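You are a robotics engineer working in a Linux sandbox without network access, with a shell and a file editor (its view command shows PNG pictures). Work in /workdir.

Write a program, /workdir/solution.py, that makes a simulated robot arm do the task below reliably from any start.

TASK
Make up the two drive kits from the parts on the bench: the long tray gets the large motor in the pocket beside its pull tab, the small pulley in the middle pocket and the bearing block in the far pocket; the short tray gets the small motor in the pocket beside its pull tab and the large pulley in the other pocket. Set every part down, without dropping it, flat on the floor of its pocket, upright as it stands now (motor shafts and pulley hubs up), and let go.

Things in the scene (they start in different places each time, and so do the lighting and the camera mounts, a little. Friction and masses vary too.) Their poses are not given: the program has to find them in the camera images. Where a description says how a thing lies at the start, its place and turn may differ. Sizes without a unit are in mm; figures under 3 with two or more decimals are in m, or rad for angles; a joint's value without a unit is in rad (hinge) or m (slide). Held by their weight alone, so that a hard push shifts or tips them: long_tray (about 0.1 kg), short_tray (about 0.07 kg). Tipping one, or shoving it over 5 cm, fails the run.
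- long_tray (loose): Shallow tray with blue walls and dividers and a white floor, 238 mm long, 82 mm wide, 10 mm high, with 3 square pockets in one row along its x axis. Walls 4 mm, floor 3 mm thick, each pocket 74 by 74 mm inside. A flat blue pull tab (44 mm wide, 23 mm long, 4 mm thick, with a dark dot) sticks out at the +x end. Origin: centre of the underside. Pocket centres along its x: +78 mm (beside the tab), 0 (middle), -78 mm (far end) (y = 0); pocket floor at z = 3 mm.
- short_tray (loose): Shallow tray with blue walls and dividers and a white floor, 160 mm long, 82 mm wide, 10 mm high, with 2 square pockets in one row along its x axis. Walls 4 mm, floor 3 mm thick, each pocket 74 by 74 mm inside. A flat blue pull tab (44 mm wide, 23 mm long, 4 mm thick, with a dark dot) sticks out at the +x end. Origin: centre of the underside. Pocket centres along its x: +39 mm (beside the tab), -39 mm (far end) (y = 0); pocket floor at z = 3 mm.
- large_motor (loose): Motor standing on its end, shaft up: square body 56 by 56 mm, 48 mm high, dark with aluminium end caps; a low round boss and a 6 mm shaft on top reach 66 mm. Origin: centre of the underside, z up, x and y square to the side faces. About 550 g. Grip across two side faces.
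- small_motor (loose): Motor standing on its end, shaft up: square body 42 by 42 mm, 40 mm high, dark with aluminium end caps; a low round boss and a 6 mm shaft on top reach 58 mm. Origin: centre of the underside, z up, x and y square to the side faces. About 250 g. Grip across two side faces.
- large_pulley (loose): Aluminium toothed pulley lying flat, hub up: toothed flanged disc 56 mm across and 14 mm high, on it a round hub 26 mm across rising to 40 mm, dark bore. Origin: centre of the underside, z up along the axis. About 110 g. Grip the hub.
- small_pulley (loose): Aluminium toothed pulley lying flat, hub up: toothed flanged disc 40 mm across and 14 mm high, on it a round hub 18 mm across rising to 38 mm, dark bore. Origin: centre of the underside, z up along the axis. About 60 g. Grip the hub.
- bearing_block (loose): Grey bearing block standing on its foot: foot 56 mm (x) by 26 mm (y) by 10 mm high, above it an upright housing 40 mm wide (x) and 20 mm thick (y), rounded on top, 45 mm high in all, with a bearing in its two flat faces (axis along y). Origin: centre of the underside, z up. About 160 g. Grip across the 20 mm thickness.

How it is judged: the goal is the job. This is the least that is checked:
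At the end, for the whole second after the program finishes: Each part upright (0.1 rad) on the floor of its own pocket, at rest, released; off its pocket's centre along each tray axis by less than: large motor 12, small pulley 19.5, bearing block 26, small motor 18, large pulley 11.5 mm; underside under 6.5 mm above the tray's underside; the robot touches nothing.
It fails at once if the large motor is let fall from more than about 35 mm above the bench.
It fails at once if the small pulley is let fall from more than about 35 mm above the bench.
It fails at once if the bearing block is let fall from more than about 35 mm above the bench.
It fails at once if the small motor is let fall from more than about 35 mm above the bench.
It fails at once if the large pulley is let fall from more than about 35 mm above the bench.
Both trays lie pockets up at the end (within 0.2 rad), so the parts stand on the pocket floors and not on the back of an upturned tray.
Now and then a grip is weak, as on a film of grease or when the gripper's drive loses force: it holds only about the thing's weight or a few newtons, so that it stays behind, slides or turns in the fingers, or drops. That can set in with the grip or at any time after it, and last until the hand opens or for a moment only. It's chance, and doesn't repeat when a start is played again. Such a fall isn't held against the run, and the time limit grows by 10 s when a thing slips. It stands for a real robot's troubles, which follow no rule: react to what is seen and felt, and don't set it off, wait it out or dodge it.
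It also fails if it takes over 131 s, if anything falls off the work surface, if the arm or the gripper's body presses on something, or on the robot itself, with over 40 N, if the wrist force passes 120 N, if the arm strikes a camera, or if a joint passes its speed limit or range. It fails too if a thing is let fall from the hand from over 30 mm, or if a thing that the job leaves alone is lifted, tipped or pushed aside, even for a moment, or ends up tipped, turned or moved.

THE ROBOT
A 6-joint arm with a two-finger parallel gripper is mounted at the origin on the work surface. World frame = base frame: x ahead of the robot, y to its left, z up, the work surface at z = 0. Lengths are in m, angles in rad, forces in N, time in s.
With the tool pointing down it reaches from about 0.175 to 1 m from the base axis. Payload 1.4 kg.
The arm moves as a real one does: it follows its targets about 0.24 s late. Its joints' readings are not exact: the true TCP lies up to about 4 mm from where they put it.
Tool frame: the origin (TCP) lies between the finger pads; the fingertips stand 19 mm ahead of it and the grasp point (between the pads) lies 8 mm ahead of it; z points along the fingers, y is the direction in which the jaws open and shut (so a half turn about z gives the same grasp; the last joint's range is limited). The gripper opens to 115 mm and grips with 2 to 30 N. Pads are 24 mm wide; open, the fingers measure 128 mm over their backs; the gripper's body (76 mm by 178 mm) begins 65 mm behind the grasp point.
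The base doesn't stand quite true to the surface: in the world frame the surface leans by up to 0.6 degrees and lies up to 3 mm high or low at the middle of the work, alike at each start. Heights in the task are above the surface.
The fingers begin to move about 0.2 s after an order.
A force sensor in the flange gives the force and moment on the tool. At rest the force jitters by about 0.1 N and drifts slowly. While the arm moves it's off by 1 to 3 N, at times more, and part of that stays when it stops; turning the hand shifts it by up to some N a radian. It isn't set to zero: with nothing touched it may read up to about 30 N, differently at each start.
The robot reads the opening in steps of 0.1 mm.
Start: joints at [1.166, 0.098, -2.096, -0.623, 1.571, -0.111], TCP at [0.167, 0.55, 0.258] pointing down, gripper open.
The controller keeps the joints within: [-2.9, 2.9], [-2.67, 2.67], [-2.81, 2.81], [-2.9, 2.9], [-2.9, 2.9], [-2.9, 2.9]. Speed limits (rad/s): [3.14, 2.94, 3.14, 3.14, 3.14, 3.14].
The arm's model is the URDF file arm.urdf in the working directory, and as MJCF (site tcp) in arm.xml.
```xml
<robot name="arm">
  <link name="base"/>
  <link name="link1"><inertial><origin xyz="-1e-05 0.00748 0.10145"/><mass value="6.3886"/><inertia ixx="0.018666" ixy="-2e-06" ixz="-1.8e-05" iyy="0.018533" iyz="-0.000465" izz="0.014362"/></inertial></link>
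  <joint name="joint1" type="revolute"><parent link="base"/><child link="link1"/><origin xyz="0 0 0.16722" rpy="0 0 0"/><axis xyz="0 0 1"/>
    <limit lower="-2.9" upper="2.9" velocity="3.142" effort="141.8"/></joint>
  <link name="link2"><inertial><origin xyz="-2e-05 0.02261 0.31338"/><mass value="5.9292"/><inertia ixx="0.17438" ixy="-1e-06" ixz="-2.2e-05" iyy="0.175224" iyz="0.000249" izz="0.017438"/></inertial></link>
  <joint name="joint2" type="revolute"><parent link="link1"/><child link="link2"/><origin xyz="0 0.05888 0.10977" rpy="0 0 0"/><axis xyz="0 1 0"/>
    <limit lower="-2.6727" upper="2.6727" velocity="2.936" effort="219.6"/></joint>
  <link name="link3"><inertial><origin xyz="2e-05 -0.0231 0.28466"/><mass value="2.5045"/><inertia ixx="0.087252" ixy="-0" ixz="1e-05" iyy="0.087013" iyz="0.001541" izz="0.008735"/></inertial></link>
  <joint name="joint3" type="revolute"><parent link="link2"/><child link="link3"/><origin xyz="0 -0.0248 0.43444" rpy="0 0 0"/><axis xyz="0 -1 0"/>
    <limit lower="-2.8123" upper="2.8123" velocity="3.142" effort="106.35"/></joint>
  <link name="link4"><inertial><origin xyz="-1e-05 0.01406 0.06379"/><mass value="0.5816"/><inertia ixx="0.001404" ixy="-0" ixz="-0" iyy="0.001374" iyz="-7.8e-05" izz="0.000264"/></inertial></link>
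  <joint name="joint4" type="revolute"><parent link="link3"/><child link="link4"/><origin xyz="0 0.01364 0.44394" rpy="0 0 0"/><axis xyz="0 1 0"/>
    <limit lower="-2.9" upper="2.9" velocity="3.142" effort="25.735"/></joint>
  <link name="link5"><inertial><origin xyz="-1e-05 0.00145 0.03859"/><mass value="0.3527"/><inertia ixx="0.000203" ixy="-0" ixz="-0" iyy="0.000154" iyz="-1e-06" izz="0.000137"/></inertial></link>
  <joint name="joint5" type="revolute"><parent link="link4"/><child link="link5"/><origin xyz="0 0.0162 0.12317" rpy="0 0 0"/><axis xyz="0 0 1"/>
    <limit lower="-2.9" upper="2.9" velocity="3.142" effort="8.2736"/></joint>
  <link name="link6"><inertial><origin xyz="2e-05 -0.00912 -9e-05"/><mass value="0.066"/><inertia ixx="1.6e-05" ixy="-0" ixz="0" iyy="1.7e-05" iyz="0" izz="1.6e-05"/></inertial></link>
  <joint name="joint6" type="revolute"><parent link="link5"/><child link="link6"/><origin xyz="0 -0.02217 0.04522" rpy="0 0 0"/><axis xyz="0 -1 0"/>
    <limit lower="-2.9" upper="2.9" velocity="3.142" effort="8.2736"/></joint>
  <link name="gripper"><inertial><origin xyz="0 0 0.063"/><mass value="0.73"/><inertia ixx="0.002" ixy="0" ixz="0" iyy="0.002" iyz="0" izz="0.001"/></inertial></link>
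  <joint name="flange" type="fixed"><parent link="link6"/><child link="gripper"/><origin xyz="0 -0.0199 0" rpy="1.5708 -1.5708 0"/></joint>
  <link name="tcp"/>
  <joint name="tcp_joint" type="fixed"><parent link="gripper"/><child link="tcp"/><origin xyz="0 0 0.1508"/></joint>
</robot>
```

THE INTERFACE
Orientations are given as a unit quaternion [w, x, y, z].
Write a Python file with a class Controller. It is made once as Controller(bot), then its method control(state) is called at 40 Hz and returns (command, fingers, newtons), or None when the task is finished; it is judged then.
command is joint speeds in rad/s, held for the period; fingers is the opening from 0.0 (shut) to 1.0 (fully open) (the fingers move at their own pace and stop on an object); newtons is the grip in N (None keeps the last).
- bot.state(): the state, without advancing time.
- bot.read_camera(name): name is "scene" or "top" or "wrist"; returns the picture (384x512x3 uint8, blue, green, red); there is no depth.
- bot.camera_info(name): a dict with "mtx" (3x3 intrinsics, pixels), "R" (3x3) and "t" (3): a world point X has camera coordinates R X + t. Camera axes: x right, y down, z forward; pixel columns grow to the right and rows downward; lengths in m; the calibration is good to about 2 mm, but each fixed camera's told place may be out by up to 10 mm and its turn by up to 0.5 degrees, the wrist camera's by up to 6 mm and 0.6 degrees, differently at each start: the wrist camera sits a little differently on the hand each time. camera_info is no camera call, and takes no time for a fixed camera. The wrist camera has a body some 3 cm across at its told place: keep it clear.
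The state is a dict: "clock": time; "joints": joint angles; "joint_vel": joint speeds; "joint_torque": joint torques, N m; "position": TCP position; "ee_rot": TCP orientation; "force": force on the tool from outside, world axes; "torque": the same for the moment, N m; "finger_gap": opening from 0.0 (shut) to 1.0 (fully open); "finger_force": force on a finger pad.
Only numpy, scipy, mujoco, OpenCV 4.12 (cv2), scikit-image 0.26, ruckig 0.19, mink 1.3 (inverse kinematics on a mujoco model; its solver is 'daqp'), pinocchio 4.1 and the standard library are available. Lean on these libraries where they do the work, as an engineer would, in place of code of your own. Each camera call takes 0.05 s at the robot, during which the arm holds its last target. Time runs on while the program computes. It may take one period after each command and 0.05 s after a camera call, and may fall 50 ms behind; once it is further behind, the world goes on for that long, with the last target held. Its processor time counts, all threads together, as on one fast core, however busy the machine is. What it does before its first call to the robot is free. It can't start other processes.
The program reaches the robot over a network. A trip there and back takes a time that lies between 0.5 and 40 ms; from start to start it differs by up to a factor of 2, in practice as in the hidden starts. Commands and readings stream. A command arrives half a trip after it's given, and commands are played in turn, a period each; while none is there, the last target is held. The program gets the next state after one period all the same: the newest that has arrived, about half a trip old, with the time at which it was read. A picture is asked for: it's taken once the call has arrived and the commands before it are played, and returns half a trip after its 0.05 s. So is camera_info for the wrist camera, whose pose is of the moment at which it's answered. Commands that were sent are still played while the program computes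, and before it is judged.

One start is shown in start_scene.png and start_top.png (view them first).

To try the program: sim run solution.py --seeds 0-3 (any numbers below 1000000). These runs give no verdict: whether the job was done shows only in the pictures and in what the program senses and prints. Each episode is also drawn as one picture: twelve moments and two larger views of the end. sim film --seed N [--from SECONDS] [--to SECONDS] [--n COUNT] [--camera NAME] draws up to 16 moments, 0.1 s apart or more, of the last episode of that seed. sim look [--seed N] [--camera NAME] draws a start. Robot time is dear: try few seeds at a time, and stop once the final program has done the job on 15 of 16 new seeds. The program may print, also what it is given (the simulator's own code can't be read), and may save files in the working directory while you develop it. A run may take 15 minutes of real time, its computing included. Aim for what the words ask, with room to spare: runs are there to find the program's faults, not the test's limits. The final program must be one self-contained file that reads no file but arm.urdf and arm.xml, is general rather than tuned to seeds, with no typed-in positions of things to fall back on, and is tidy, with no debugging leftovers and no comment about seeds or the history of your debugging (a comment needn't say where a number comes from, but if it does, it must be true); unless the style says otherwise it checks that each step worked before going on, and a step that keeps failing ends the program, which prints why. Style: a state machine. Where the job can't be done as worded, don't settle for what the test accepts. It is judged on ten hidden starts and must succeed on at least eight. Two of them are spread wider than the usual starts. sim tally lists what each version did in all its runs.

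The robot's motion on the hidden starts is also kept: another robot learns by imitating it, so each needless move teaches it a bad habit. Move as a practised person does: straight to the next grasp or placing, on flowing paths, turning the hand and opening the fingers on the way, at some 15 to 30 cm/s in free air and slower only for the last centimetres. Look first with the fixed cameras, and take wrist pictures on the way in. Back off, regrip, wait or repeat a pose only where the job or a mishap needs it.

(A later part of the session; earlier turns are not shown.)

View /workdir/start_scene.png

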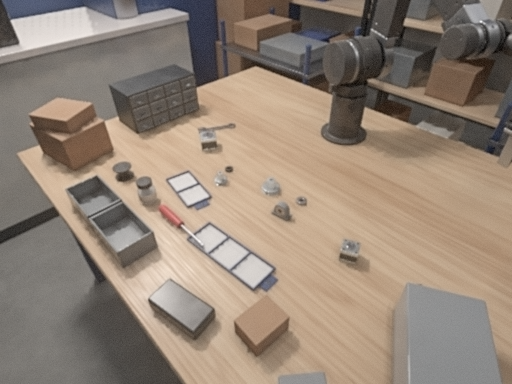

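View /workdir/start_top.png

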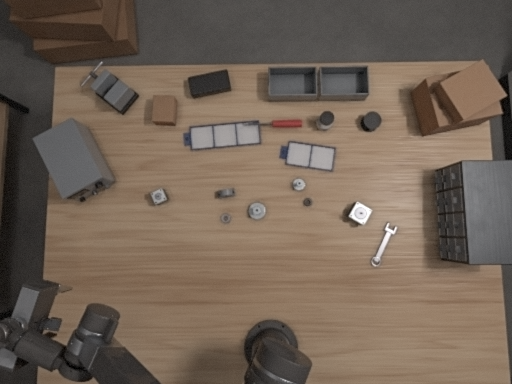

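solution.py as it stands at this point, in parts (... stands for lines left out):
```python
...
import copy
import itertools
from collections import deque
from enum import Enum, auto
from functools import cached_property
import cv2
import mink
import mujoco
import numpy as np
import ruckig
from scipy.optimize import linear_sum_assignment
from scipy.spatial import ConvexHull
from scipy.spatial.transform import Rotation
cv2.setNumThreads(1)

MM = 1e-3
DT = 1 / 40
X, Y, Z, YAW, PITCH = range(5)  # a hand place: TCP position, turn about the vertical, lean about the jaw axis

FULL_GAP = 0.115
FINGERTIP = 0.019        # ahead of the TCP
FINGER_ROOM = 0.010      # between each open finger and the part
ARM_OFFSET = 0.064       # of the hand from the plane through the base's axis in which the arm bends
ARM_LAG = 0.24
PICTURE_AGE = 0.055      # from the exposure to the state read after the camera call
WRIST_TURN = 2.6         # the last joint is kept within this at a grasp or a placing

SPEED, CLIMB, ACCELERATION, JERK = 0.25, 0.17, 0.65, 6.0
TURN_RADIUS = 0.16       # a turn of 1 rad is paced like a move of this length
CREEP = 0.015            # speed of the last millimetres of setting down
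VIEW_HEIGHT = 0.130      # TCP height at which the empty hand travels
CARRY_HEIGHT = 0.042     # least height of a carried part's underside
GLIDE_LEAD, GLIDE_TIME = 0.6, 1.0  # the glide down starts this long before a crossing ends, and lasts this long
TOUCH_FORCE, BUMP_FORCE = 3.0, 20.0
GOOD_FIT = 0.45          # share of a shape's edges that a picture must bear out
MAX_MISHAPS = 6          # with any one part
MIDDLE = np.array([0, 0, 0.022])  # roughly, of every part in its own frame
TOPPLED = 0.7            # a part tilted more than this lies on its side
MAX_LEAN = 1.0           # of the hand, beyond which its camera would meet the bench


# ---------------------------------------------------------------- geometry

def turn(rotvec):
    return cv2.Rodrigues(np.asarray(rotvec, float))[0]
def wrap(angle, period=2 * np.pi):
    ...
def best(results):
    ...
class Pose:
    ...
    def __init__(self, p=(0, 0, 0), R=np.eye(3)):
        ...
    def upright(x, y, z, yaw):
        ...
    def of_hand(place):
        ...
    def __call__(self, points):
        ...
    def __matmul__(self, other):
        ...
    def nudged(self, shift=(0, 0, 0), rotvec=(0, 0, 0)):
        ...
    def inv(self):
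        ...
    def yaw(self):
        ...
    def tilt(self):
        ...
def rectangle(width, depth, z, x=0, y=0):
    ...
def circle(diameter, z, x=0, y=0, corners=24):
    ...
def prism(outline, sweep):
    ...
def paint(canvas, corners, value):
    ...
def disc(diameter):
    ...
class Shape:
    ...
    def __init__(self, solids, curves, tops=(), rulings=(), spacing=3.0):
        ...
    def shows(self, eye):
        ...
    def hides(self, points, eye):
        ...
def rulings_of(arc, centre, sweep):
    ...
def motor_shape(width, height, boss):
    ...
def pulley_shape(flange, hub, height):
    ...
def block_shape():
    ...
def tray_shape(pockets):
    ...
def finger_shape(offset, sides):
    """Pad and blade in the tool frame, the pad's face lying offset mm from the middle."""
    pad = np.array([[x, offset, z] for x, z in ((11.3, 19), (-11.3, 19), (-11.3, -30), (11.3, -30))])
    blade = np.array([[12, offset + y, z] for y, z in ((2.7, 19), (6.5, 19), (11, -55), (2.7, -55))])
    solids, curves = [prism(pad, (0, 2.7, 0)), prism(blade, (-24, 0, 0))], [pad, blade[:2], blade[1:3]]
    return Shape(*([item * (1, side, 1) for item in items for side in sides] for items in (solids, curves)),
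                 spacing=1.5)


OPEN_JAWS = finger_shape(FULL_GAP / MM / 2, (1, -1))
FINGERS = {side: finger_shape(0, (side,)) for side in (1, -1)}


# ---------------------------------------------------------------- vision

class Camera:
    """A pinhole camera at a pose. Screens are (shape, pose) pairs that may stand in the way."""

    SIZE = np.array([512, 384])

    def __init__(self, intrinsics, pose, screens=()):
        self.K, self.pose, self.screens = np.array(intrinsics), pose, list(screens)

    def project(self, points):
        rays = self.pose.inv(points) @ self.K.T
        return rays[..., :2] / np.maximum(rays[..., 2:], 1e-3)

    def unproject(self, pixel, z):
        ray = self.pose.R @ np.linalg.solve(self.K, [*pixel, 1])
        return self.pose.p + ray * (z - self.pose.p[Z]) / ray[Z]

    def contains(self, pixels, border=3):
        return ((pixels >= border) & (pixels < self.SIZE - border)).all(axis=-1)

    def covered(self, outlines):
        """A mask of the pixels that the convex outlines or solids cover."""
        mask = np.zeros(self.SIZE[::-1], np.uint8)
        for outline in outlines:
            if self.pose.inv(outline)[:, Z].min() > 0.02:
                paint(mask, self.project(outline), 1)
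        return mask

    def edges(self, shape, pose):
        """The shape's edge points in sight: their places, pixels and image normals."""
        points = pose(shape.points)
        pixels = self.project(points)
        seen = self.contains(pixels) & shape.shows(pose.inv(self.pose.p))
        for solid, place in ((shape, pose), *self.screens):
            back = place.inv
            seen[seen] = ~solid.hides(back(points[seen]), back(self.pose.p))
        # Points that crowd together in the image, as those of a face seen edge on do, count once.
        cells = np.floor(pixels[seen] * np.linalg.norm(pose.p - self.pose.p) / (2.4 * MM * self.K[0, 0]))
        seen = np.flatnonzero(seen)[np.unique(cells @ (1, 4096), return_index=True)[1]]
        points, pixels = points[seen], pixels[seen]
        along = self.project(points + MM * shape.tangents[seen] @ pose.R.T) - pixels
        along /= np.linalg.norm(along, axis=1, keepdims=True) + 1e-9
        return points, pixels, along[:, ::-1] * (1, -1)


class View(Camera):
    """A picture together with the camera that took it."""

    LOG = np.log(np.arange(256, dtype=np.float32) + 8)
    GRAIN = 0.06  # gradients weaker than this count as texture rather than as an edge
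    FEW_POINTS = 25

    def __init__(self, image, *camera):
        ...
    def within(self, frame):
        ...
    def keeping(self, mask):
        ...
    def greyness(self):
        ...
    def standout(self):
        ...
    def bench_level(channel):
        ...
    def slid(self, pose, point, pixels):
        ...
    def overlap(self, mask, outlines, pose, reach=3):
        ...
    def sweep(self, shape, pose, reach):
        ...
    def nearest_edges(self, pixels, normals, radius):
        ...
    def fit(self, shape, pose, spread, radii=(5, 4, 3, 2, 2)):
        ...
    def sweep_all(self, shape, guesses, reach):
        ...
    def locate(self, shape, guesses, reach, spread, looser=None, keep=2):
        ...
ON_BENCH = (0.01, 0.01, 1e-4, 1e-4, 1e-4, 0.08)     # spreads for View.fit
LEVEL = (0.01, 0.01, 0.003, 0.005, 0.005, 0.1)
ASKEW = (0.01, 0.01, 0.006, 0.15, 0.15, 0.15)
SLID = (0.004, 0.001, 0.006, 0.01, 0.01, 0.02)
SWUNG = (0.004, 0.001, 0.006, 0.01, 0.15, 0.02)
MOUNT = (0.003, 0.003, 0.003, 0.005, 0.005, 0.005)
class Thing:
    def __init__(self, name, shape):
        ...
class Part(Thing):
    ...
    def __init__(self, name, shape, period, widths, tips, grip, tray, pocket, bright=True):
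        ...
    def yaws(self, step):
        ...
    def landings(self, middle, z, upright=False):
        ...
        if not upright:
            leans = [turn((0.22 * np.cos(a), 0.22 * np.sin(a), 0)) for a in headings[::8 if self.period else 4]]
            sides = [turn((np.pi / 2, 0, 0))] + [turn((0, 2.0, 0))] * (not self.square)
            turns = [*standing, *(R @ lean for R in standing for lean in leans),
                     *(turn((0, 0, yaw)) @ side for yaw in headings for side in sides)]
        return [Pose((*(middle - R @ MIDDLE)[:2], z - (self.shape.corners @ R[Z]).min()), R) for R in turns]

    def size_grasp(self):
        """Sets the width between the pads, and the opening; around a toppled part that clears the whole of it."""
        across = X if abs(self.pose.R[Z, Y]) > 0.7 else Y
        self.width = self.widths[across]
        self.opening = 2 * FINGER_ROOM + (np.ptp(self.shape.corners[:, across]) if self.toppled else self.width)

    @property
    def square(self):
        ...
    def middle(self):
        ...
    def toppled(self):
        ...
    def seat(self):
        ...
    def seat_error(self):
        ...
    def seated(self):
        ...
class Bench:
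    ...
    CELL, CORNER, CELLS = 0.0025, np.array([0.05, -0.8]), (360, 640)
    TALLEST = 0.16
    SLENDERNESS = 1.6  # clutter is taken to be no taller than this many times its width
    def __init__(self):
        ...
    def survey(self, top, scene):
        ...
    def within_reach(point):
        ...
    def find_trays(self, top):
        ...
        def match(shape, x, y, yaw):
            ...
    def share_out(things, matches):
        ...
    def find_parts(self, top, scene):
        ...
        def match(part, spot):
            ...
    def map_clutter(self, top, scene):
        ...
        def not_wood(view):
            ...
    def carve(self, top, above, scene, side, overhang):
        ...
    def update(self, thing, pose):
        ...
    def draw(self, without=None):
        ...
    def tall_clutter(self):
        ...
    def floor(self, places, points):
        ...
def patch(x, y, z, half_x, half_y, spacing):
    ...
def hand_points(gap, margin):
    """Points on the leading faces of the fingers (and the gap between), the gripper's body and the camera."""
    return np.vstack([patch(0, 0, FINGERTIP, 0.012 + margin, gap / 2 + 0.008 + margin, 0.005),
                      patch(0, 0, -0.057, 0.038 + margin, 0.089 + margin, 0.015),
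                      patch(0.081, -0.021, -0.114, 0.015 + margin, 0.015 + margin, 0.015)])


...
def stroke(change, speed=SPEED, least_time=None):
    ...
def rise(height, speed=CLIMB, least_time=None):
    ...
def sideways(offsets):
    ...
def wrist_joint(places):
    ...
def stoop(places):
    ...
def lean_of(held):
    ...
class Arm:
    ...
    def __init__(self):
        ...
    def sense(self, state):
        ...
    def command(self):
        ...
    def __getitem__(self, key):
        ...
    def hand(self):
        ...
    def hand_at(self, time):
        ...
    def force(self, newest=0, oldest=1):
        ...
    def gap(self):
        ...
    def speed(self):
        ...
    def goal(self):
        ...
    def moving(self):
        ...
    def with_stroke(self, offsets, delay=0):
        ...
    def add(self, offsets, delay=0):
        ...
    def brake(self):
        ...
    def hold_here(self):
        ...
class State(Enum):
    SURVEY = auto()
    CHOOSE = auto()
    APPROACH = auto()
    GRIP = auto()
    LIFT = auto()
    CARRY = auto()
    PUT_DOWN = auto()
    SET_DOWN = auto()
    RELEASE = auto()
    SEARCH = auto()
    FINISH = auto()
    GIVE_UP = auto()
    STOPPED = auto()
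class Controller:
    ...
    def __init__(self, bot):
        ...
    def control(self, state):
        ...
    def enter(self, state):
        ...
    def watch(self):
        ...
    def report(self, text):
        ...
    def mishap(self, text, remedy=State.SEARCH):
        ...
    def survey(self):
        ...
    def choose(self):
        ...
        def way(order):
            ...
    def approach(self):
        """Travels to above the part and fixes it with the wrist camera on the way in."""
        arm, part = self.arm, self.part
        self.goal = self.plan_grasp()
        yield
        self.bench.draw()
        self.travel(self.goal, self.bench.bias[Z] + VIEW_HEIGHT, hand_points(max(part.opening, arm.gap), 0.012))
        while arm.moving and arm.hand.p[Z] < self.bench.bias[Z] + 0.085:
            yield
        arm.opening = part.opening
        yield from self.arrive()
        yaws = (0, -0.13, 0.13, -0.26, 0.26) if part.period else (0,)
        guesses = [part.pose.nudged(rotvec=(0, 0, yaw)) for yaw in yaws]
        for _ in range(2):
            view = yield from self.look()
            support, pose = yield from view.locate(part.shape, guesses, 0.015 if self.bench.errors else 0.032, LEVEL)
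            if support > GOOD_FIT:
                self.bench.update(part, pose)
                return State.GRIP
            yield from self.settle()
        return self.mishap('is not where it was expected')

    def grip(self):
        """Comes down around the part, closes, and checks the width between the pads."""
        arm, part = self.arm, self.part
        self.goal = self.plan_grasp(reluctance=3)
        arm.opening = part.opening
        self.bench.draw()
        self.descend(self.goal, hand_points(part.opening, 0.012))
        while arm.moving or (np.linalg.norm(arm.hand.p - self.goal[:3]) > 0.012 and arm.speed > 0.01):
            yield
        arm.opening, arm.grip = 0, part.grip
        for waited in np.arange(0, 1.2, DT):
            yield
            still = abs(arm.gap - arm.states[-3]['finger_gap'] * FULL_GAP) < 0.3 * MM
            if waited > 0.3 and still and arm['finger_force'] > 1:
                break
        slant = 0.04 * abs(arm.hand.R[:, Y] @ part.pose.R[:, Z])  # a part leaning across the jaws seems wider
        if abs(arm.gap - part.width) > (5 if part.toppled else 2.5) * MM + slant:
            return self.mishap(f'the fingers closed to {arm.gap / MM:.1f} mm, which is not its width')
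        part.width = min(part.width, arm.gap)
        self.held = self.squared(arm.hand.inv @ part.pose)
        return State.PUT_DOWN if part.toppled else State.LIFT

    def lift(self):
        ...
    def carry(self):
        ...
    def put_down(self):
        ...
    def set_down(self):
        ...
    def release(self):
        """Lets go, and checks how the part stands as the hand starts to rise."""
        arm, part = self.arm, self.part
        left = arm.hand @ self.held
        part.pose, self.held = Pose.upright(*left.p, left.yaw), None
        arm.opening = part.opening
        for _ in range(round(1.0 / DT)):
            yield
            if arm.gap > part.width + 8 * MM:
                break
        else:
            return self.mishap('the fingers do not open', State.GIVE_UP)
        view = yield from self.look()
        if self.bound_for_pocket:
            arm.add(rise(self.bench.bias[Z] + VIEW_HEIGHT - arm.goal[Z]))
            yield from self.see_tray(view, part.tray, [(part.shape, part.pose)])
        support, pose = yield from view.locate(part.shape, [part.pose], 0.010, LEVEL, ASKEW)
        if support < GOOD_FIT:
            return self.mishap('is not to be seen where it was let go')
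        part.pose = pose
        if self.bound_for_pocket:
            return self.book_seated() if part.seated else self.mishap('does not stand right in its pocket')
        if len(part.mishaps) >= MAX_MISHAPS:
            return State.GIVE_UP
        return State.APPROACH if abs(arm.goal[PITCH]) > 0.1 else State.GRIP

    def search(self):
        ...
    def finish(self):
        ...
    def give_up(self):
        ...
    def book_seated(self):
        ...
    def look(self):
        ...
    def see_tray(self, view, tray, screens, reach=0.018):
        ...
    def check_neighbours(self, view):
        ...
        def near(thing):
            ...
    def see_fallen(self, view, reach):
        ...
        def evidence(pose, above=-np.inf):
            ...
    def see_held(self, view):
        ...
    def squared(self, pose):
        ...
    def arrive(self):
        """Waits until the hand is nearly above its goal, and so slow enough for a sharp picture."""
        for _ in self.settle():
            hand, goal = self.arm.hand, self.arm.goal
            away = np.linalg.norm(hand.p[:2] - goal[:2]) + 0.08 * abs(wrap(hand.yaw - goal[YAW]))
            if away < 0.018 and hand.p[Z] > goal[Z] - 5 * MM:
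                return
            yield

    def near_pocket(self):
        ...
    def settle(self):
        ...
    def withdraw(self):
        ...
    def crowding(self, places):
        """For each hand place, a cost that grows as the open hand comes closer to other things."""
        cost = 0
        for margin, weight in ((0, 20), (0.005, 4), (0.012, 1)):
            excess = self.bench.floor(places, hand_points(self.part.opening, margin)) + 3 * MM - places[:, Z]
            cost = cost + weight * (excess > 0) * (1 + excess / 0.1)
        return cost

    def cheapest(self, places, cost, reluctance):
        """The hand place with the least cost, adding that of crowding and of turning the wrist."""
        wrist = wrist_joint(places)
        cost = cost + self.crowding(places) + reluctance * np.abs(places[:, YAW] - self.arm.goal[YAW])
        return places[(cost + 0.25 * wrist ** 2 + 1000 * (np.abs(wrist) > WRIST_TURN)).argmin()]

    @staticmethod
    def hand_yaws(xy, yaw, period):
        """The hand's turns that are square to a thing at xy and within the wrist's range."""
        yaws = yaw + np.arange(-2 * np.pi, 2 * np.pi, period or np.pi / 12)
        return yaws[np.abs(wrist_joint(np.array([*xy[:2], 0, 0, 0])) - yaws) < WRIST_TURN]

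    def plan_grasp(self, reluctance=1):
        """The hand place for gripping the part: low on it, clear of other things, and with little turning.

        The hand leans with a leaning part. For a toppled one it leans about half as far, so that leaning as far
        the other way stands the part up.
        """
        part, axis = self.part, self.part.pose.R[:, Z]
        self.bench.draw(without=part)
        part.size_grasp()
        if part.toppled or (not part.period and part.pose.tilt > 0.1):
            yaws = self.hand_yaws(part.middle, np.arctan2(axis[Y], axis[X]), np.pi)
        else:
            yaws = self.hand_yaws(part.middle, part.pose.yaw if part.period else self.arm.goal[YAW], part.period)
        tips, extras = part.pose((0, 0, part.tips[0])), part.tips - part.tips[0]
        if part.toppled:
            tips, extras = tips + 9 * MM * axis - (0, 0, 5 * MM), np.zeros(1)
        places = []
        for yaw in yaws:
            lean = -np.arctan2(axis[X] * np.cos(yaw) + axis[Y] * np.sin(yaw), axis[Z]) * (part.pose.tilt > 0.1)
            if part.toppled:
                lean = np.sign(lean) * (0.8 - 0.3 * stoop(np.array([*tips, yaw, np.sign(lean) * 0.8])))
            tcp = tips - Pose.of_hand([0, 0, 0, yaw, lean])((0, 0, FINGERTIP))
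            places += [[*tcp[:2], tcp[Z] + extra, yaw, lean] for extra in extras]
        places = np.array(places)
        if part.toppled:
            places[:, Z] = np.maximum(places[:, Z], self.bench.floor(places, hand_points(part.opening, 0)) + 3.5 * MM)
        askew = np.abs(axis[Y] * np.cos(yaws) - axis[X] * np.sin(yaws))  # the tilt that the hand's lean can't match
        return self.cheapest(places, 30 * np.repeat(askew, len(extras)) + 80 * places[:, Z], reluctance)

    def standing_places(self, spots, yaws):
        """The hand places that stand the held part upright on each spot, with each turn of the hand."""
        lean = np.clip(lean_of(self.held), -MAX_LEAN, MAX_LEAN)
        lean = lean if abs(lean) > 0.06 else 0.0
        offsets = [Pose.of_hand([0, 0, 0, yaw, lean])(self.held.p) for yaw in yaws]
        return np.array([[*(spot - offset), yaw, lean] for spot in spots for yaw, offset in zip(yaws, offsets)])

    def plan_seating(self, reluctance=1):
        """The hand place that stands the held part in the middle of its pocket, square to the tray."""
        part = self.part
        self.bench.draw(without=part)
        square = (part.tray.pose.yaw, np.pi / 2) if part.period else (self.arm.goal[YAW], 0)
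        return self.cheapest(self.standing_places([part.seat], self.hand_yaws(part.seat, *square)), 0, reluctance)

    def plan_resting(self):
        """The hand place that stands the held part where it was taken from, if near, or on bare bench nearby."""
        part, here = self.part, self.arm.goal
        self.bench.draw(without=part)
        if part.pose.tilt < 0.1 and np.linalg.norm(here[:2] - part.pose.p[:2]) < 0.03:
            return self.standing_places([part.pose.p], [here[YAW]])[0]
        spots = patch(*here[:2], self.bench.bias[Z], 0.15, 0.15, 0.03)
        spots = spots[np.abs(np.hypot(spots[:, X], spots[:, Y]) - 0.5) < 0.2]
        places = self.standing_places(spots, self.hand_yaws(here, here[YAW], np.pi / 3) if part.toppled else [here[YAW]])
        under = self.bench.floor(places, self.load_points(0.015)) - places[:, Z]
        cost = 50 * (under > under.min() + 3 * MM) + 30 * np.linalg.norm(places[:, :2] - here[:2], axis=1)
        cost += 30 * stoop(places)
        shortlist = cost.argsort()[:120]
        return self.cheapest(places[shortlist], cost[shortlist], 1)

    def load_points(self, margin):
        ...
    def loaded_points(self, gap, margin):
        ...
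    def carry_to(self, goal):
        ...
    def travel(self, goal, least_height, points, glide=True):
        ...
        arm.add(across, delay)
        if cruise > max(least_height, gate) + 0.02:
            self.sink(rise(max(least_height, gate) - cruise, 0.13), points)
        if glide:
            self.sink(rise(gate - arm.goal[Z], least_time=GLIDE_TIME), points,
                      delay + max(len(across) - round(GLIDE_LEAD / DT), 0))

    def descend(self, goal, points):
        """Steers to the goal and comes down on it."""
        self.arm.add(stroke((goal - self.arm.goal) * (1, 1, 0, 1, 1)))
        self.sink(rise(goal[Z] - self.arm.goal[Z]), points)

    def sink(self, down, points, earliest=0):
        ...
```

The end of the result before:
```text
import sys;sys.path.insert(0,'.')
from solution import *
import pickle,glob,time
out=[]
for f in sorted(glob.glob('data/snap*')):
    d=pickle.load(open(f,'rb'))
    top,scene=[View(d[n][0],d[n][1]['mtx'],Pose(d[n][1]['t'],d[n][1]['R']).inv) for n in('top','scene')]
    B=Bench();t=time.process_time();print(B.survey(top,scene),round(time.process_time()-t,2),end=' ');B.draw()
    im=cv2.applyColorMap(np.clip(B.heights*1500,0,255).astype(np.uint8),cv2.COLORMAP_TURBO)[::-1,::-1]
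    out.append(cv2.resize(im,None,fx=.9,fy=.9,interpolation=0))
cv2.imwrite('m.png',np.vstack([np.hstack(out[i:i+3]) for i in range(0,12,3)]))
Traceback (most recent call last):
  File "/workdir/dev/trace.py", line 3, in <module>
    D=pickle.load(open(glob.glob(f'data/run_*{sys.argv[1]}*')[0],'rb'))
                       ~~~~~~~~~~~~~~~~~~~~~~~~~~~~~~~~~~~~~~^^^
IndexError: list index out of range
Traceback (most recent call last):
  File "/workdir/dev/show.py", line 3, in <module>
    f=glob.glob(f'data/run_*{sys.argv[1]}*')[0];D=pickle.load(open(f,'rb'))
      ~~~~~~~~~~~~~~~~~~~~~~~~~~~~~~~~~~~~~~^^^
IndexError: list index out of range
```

```bash
cd /workdir && cat dev/snap.py dev/t10.py; ls looks | head -5; ls looks | wc -l; sim run dev/snap.py --seeds 143,89,161,37,155,109 | tail -20; ls -t data | head -7
```

```text
import pickle,os,time
class Controller:
    def __init__(s,bot): s.bot=bot
    def control(s,st):
        d={n:(s.bot.read_camera(n),s.bot.camera_info(n)) for n in ('top','scene')}
        pickle.dump(d,open(f'data/snap_{int(time.time()*1000)%10**8}_{os.getpid()}.pkl','wb'))
import sys;sys.path.insert(0,'.')
from solution import *
import pickle,glob
np.set_printoptions(precision=2,suppress=True,linewidth=200)
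d=pickle.load(open(sorted(glob.glob('data/snap*'))[0],'rb'))
so=Bench.share_out;M=[]
def share(things,matches):
    so(things,matches);S=np.array([[m[0] for m in r] for r in matches]);r,c=linear_sum_assignment(S,maximize=True);tot=S[r,c].sum();mm=[]
    for i,j in zip(r,c):
        T=S.copy();T[i,j]=-9;a,b=linear_sum_assignment(T,maximize=True);mm.append(tot-T[a,b].sum())
    M.append((S[r,c],np.array(mm)))
Bench.share_out=staticmethod(share)
R=[]
for i in range(168):
    im=cv2.imread(f'looks/top_{i}.png');top=View(im,d['top'][1]['mtx'],Pose(d['top'][1]['t'],d['top'][1]['R']).inv)
    B=Bench();B.find_trays(top)
    if any(t.pose is None for t in B.trays):print('NO TRAY',i);continue
    B.find_parts(top,Camera(top.K,Pose((5,5,-1))))
    if any(t.pose is None for t in B.parts):print('NO PART',i);continue
    for c,p in zip('MpBmPLS',B.parts+B.trays): cv2.putText(im,c,tuple((top.project(p.pose.p)+[8,-4]).astype(int)),0,.45,(0,255,0),1,cv2.LINE_AA)
    R.append((M[-1][1].min(),i,M[-2][0],M[-1][0],M[-1][1],np.degrees([t.pose.yaw for t in B.trays]),im[70:270,70:450],max(p.pose.p[1] for p in B.parts),min(p.pose.p[1] for p in B.parts)))
print('tray yaw',np.min([r[5] for r in R]),np.max([r[5] for r in R]),'tray score',np.min([r[2] for r in R]),'part score min',np.min([r[3] for r in R],0))
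R.sort(key=lambda r:r[0])
for r in R[:9]:print(r[1],r[3],r[4])
print(sorted([(round(r[7],3),r[1]) for r in R])[-8:],sorted([(round(r[8],3),r[1]) for r in R])[:8])
cv2.imwrite('m0.png',cv2.resize(np.vstack([np.hstack([r[6] for r in R[i:i+3]]) for i in (0,3,6)]),None,fx=1.5,fy=1.5))
top_0.png
top_1.png
top_10.png
top_100.png
top_101.png
216
seed 143: ran (1.41 s)
  peaks (forces smoothed over 0.04 s; joint_speed as a share of its limit): {'wrist_N': 0.01, 'joint_speed': 0.0}
seed 89: ran (1.41 s)
  peaks (forces smoothed over 0.04 s; joint_speed as a share of its limit): {'wrist_N': 0.01, 'joint_speed': 0.0}
seed 161: ran (1.41 s)
  peaks (forces smoothed over 0.04 s; joint_speed as a share of its limit): {'wrist_N': 0.01, 'joint_speed': 0.0}
seed 37: ran (1.41 s)
  peaks (forces smoothed over 0.04 s; joint_speed as a share of its limit): {'wrist_N': 0.01, 'joint_speed': 0.0}
seed 155: ran (1.41 s)
  peaks (forces smoothed over 0.04 s; joint_speed as a share of its limit): {'wrist_N': 0.01, 'joint_speed': 0.0}
seed 109: ran (1.41 s)
  peaks (forces smoothed over 0.04 s; joint_speed as a share of its limit): {'wrist_N': 0.01, 'joint_speed': 0.0}
6 run
snap_18619339_8486.pkl
snap_18617417_8272.pkl
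snap_18616331_8236.pkl
snap_18616290_8235.pkl
snap_18615838_8238.pkl
snap_18614944_8233.pkl
run_18518172_1878.pkl
```

```bash
cd /workdir && cat > dev/t14.py <<'E'
import sys;sys.path.insert(0,'.')
from solution import *
import pickle,glob,time
np.set_printoptions(precision=3,suppress=True,linewidth=200)
out=[]
for f in sorted(glob.glob('data/snap_186*')):
    d=pickle.load(open(f,'rb'))
    top,scene=[View(d[n][0],d[n][1]['mtx'],Pose(d[n][1]['t'],d[n][1]['R']).inv) for n in('top','scene')]
    B=Bench();B.survey(top,scene);B.draw()
    im=cv2.applyColorMap(np.clip(B.heights*1500,0,255).astype(np.uint8),cv2.COLORMAP_TURBO)[::-1,::-1][60:320]
    dist=cv2.distanceTransform((B.clutter<.09).astype(np.uint8),cv2.DIST_L2,5)*B.CELL
    print(f,[(p.name,p.pose.p[:2].round(3).tolist(),round(float(dist[tuple(np.rint((p.pose.p[:2]-B.CORNER)/B.CELL).astype(int))]),3)) for p in B.parts if abs(p.pose.p[1])>.35])
    out.append(np.hstack([im,cv2.resize(d['top'][0][60:268],(640,260)),cv2.resize(d['scene'][0],(346,260))]))
cv2.imwrite('m.png',np.vstack(out))
E
OMP_NUM_THREADS=1 python dev/t14.py
```

View /workdir/m.png

```text
data/snap_18614944_8233.pkl [('small pulley', [0.542, 0.458], 0.071), ('small motor', [0.424, -0.474], 0.06)]
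data/snap_18615838_8238.pkl [('bearing block', [0.43, -0.486], 0.052), ('small motor', [0.398, 0.438], 0.151)]
data/snap_18616290_8235.pkl [('large motor', [0.488, -0.479], 0.047)]
data/snap_18616331_8236.pkl [('large pulley', [0.45, -0.465], 0.068)]
data/snap_18617417_8272.pkl [('large pulley', [0.438, 0.482], 0.095)]
data/snap_18619339_8486.pkl [('small pulley', [0.6, -0.392], 0.16), ('large pulley', [0.421, 0.463], 0.1)]
```

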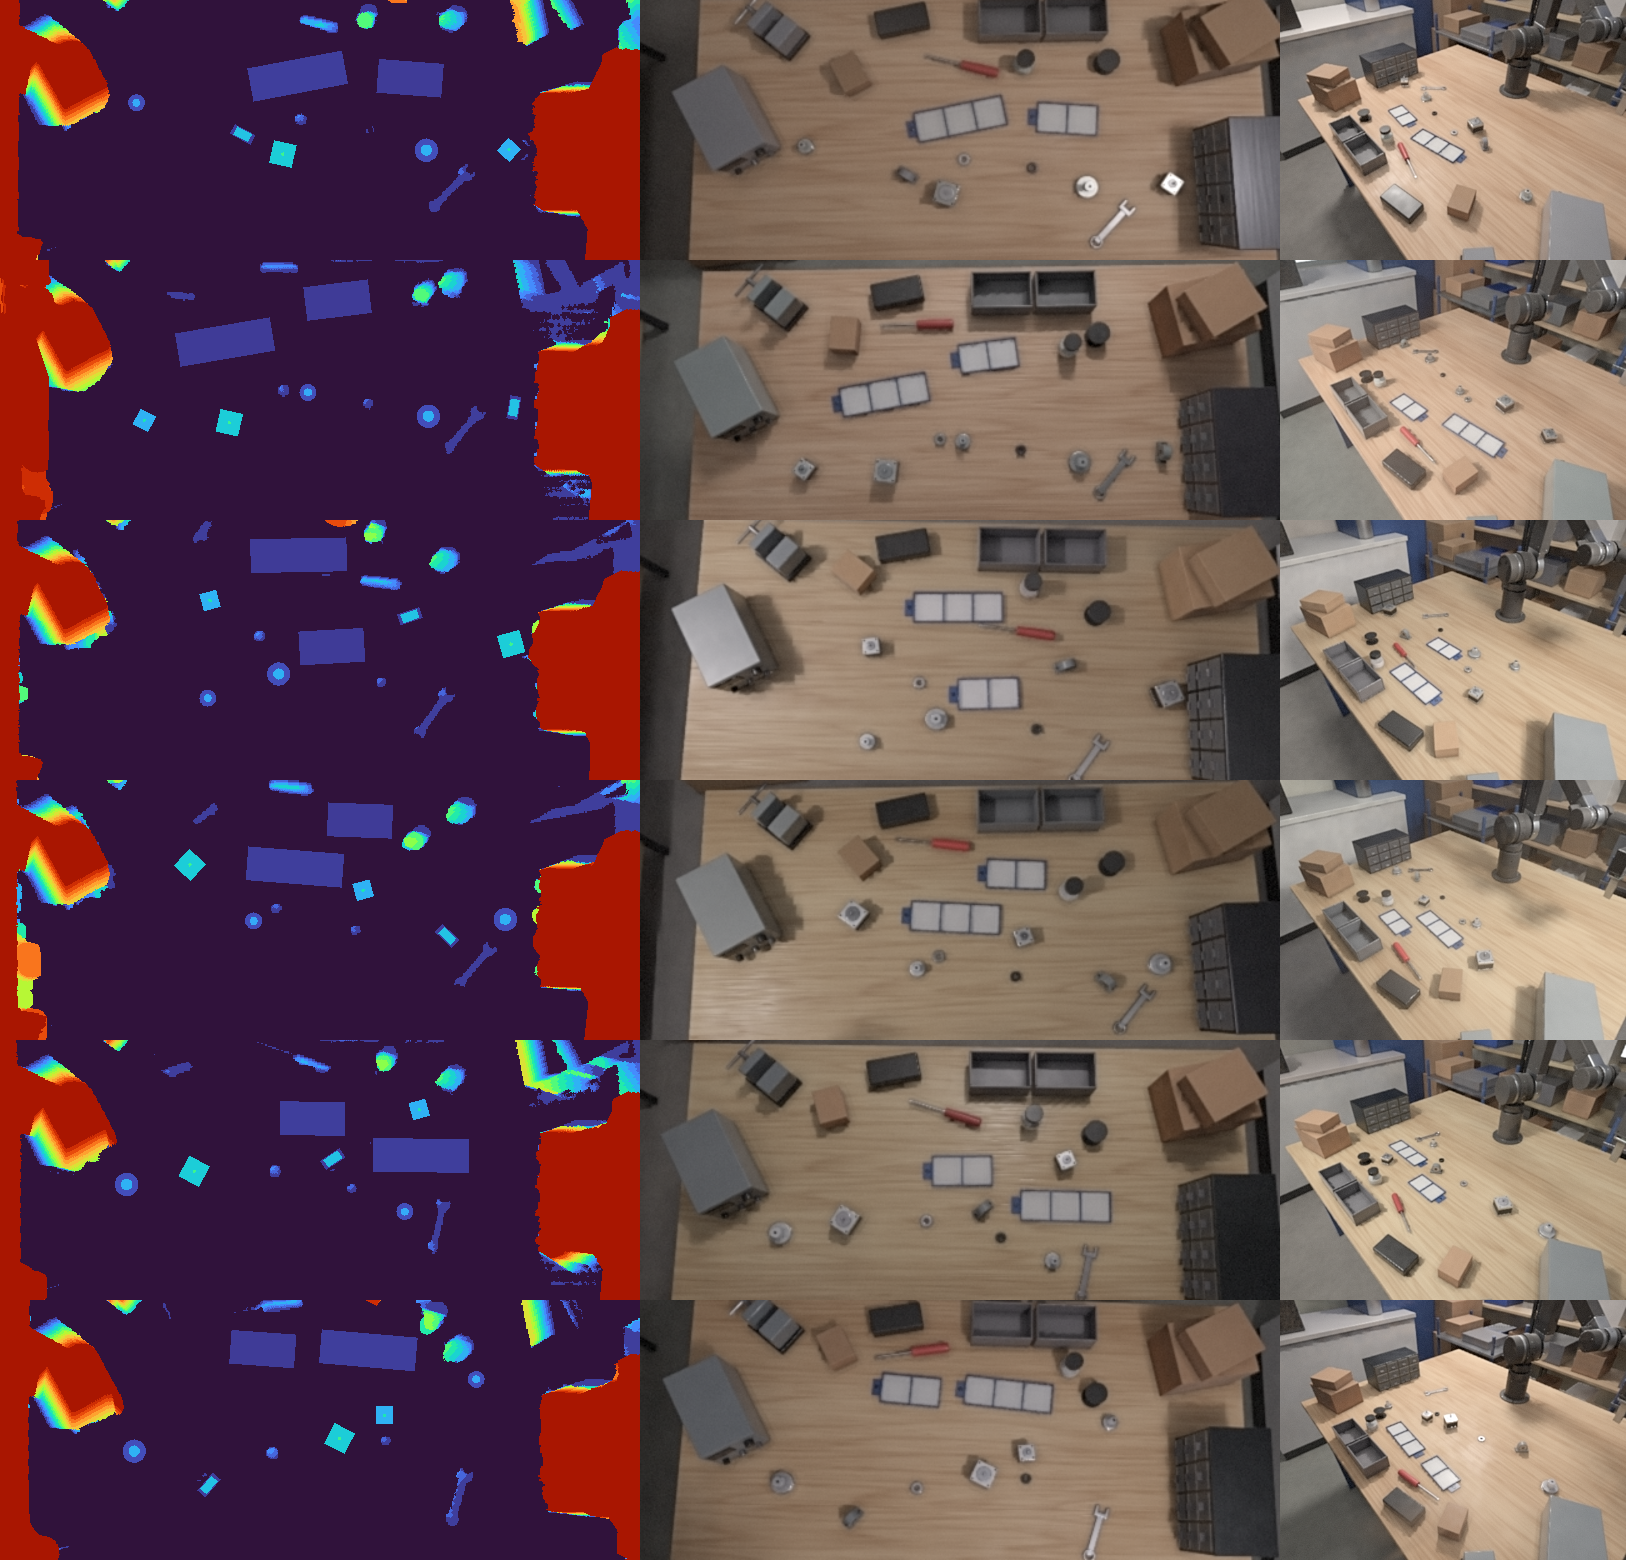

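```bash
cd /workdir && cp solution.py dev/v2.py && python - <<'E'
s=open('solution.py').read()
def rep(a,b):
    global s
    assert s.count(a)==1,(s.count(a),a)
    s=s.replace(a,b)
i=s.index("    def plan_grasp(self"); j=s.index("    def standing_places")
s=s[:i]+'''    def plan_grasp(self, reluctance=1):
        """The hand place for gripping the part: low on it, clear of other things, and with little turning.

        Where something tall stands too close, the hand leans away from it, or takes the block by its narrow sides.
        """
        part = self.part
        self.bench.draw(without=part)
        options = [self.best_grasp(X if abs(part.pose.R[Z, Y]) > 0.7 else Y, [0.0], reluctance)]
        if part.pose.tilt < 0.1 and self.crowding(options[0][1][None]) > 4:
            options += [self.best_grasp(Y, DODGES, reluctance)]
            if part.widths[X] != part.widths[Y]:
                options += [self.best_grasp(X, [0.0, *DODGES], reluctance, cost=3)]
        _, place, across = min(options, key=lambda option: option[0])
        part.size_grasp(across)
        return place

    def best_grasp(self, across, dodges, reluctance, cost=0):
        """The cost, hand place and axis of the best grasp across that axis of the part, with one of the added leans.

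        The hand leans with a leaning part. For a toppled one it leans about half as far, so that leaning as far
        the other way stands the part up.
        """
        part, axis = self.part, self.part.pose.R[:, Z]
        part.size_grasp(across)
        if part.toppled or (not part.period and part.pose.tilt > 0.1):
            yaws = self.hand_yaws(part.middle, np.arctan2(axis[Y], axis[X]), np.pi)
        else:
            square = part.pose.yaw + np.pi / 2 * (across == X) if part.period else self.arm.goal[YAW]
            yaws = self.hand_yaws(part.middle, square, part.period)
        tips = part.pose((0, 0, part.tips[0])) + (9 * MM * axis - (0, 0, 5 * MM)) * part.toppled
        places, costs = [], []
        for yaw, dodge in itertools.product(yaws, dodges):
            along, askew, _ = axis @ turn((0, 0, yaw))
            lean = dodge - np.arctan2(along, axis[Z]) * (part.pose.tilt > 0.1)
            if part.toppled:
                lean = np.sign(lean) * (0.8 - 0.3 * stoop(np.array([*tips, yaw, np.sign(lean) * 0.8])))
            x, y, z = tips - Pose.of_hand([0, 0, 0, yaw, lean])((0, 0, FINGERTIP))
            extras = [0.0] if part.toppled or across == X else part.tips - part.tips[0]
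            for extra in [PAD / 2 * abs(np.sin(dodge))] if dodge else extras:
                places.append([x, y, z + extra, yaw, lean])
                costs.append(cost + 30 * abs(askew) + 8 * abs(dodge))
        places = np.array(places)
        if part.toppled:
            places[:, Z] = np.maximum(places[:, Z], self.bench.floor(places, hand_points(part.opening, 0)) + 3.5 * MM)
        return *self.cheapest(places, costs + 80 * places[:, Z], reluctance), across

'''+s[j:]
rep('''        """The hand place with the least cost, adding that of crowding and of turning the wrist."""
        wrist = wrist_joint(places)
        cost = cost + self.crowding(places) + reluctance * np.abs(places[:, YAW] - self.arm.goal[YAW])
        return places[(cost + 0.25 * wrist ** 2 + 1000 * (np.abs(wrist) > WRIST_TURN)).argmin()]
''','''        """The least cost, adding that of crowding and of turning the wrist, and the hand place that has it."""
        wrist = wrist_joint(places)
        cost = cost + self.crowding(places) + reluctance * np.abs(places[:, YAW] - self.arm.goal[YAW])
        cost += 0.25 * wrist ** 2 + 1000 * (np.abs(wrist) > WRIST_TURN)
        return cost.min(), places[cost.argmin()]
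''')
rep("        return self.cheapest(self.standing_places([part.seat], self.hand_yaws(part.seat, *square)), 0, reluctance)\n",
"        places = self.standing_places([part.seat], self.hand_yaws(part.seat, *square))\n        return self.cheapest(places, 3 * stoop(places), reluctance)[1]\n")
rep("cost[shortlist], 1)","cost[shortlist], 1)[1]")
rep("        places = self.standing_places(spots, self.hand_yaws(here, here[YAW], np.pi / 3) if part.toppled else [here[YAW]])\n",
"        yaws = self.hand_yaws(here, here[YAW], np.pi / 3) if part.toppled else [here[YAW]]\n        places = self.standing_places(spots, yaws)\n")
rep("((0, 20), (0.005, 4), (0.012, 1))","((-0.008, 60), (0, 20), (0.005, 4), (0.012, 1))")
rep('''    def size_grasp(self):
''','''    def size_grasp(self, across):
''')
rep("        across = X if abs(self.pose.R[Z, Y]) > 0.7 else Y\n","")
rep("FINGERTIP = 0.019        # ahead of the TCP\n","FINGERTIP = 0.019        # ahead of the TCP\nPAD = 0.024              # its width\n")
rep("MAX_LEAN = 1.0 ","DODGES = (-0.8, -0.55, -0.3, 0.3, 0.55, 0.8)  # leans of the hand that may keep its body off tall things\nMAX_LEAN = 1.0 ")
rep("patch(0, 0, FINGERTIP, 0.012 + margin,","patch(0, 0, FINGERTIP, PAD / 2 + margin,")
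rep('''                      patch(0, 0, -0.057, 0.038 + margin, 0.089 + margin, 0.015),
''','''                      patch(0, 0, -0.057, 0.038 + margin, 0.089 + margin, 0.015),
                      patch(0, 0, -0.110, 0.038 + margin, 0.089 + margin, 0.04),
''')
rep('''"""Points on the leading faces of the fingers (and the gap between), the gripper's body and the camera."""''','''"""Points on the fingertips (and the gap between), on two levels of the gripper's body, and on the camera."""''')
rep('''        self.goal = self.plan_grasp()
        yield
''','''        self.goal = np.array([*part.middle[:2], 0, self.plan_grasp()[YAW], 0])
        yield
''')
rep('''        arm.opening = part.opening
        self.bench.draw()
        self.descend(self.goal, hand_points(part.opening, 0.012))
''','''        arm.opening = part.opening
        tight = self.crowding(self.goal[None]) > 20
        self.bench.draw()
        self.descend(self.goal, hand_points(part.opening, 0.012), WARY if tight else CLIMB)
''')
rep('''    def descend(self, goal, points):''','''    def descend(self, goal, points, speed=CLIMB):''')
rep("self.sink(rise(goal[Z] - self.arm.goal[Z]), points)","self.sink(rise(goal[Z] - self.arm.goal[Z], speed), points)")
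rep("CREEP = 0.015 ","WARY = 0.04              # speed of coming down where the hand may not fit\nCREEP = 0.015 ")
rep("""            away = np.linalg.norm(hand.p[:2] - goal[:2]) + 0.08 * abs(wrap(hand.yaw - goal[YAW]))
""","""            to_turn = Rotation.from_matrix(hand.R.T @ Pose.of_hand(goal).R).magnitude()
            away = np.linalg.norm(hand.p[:2] - goal[:2]) + 0.08 * to_turn
""")
rep("""        part.pose, self.held = Pose.upright(*left.p, left.yaw), None
""","""        z = left.p[Z] if self.bound_for_pocket else self.bench.bias[Z]
        part.pose, self.held = Pose.upright(*left.p[:2], z, left.yaw), None
""")
rep("""    FEW_POINTS = 25
""","""    FEW_POINTS = 25
    hand = None   # of a wrist picture: the hand's pose when it was taken
""")
open('solution.py','w').write(s)
E
cat > dev/t15.py <<'E'
import sys;sys.path.insert(0,'.')
from solution import *
import pickle,glob,time
np.set_printoptions(precision=3,suppress=True,linewidth=200)
for f in sorted(glob.glob('data/snap_*')):
    d=pickle.load(open(f,'rb'))
    top,scene=[View(d[n][0],d[n][1]['mtx'],Pose(d[n][1]['t'],d[n][1]['R']).inv) for n in('top','scene')]
    C=Controller(None);B=C.bench;B.survey(top,scene);C.arm.plan=np.array([[.5,0,.1,0,0]])
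    for p in B.parts:
        C.part=p;t=time.process_time();g=C.plan_grasp();t=time.process_time()-t;c=C.crowding(g[None])[0]
        if c>0 or g[4] or t>.012 or (p.name=='bearing block' and p.width>.03): print(f[10:18],p.name,g,'crowd %.1f'%c,p.width,'%d ms'%(t*1e3))
E
OMP_NUM_THREADS=1 python dev/t15.py
```

```text
14928646 bearing block [0.525 0.494 0.035 1.571 0.   ] crowd 1.5 0.04 9 ms
14928670 large motor [ 0.414 -0.459  0.035 -1.031  0.   ] crowd 1.1 0.056 4 ms
18614944 small motor [ 0.414 -0.464  0.037 -0.761  0.8  ] crowd 0.0 0.042 4 ms
18615838 bearing block [ 0.431 -0.48   0.038 -1.742  0.3  ] crowd 0.0 0.04 7 ms
18616290 large motor [ 0.487 -0.474  0.038 -1.301  0.3  ] crowd 0.0 0.056 5 ms
```

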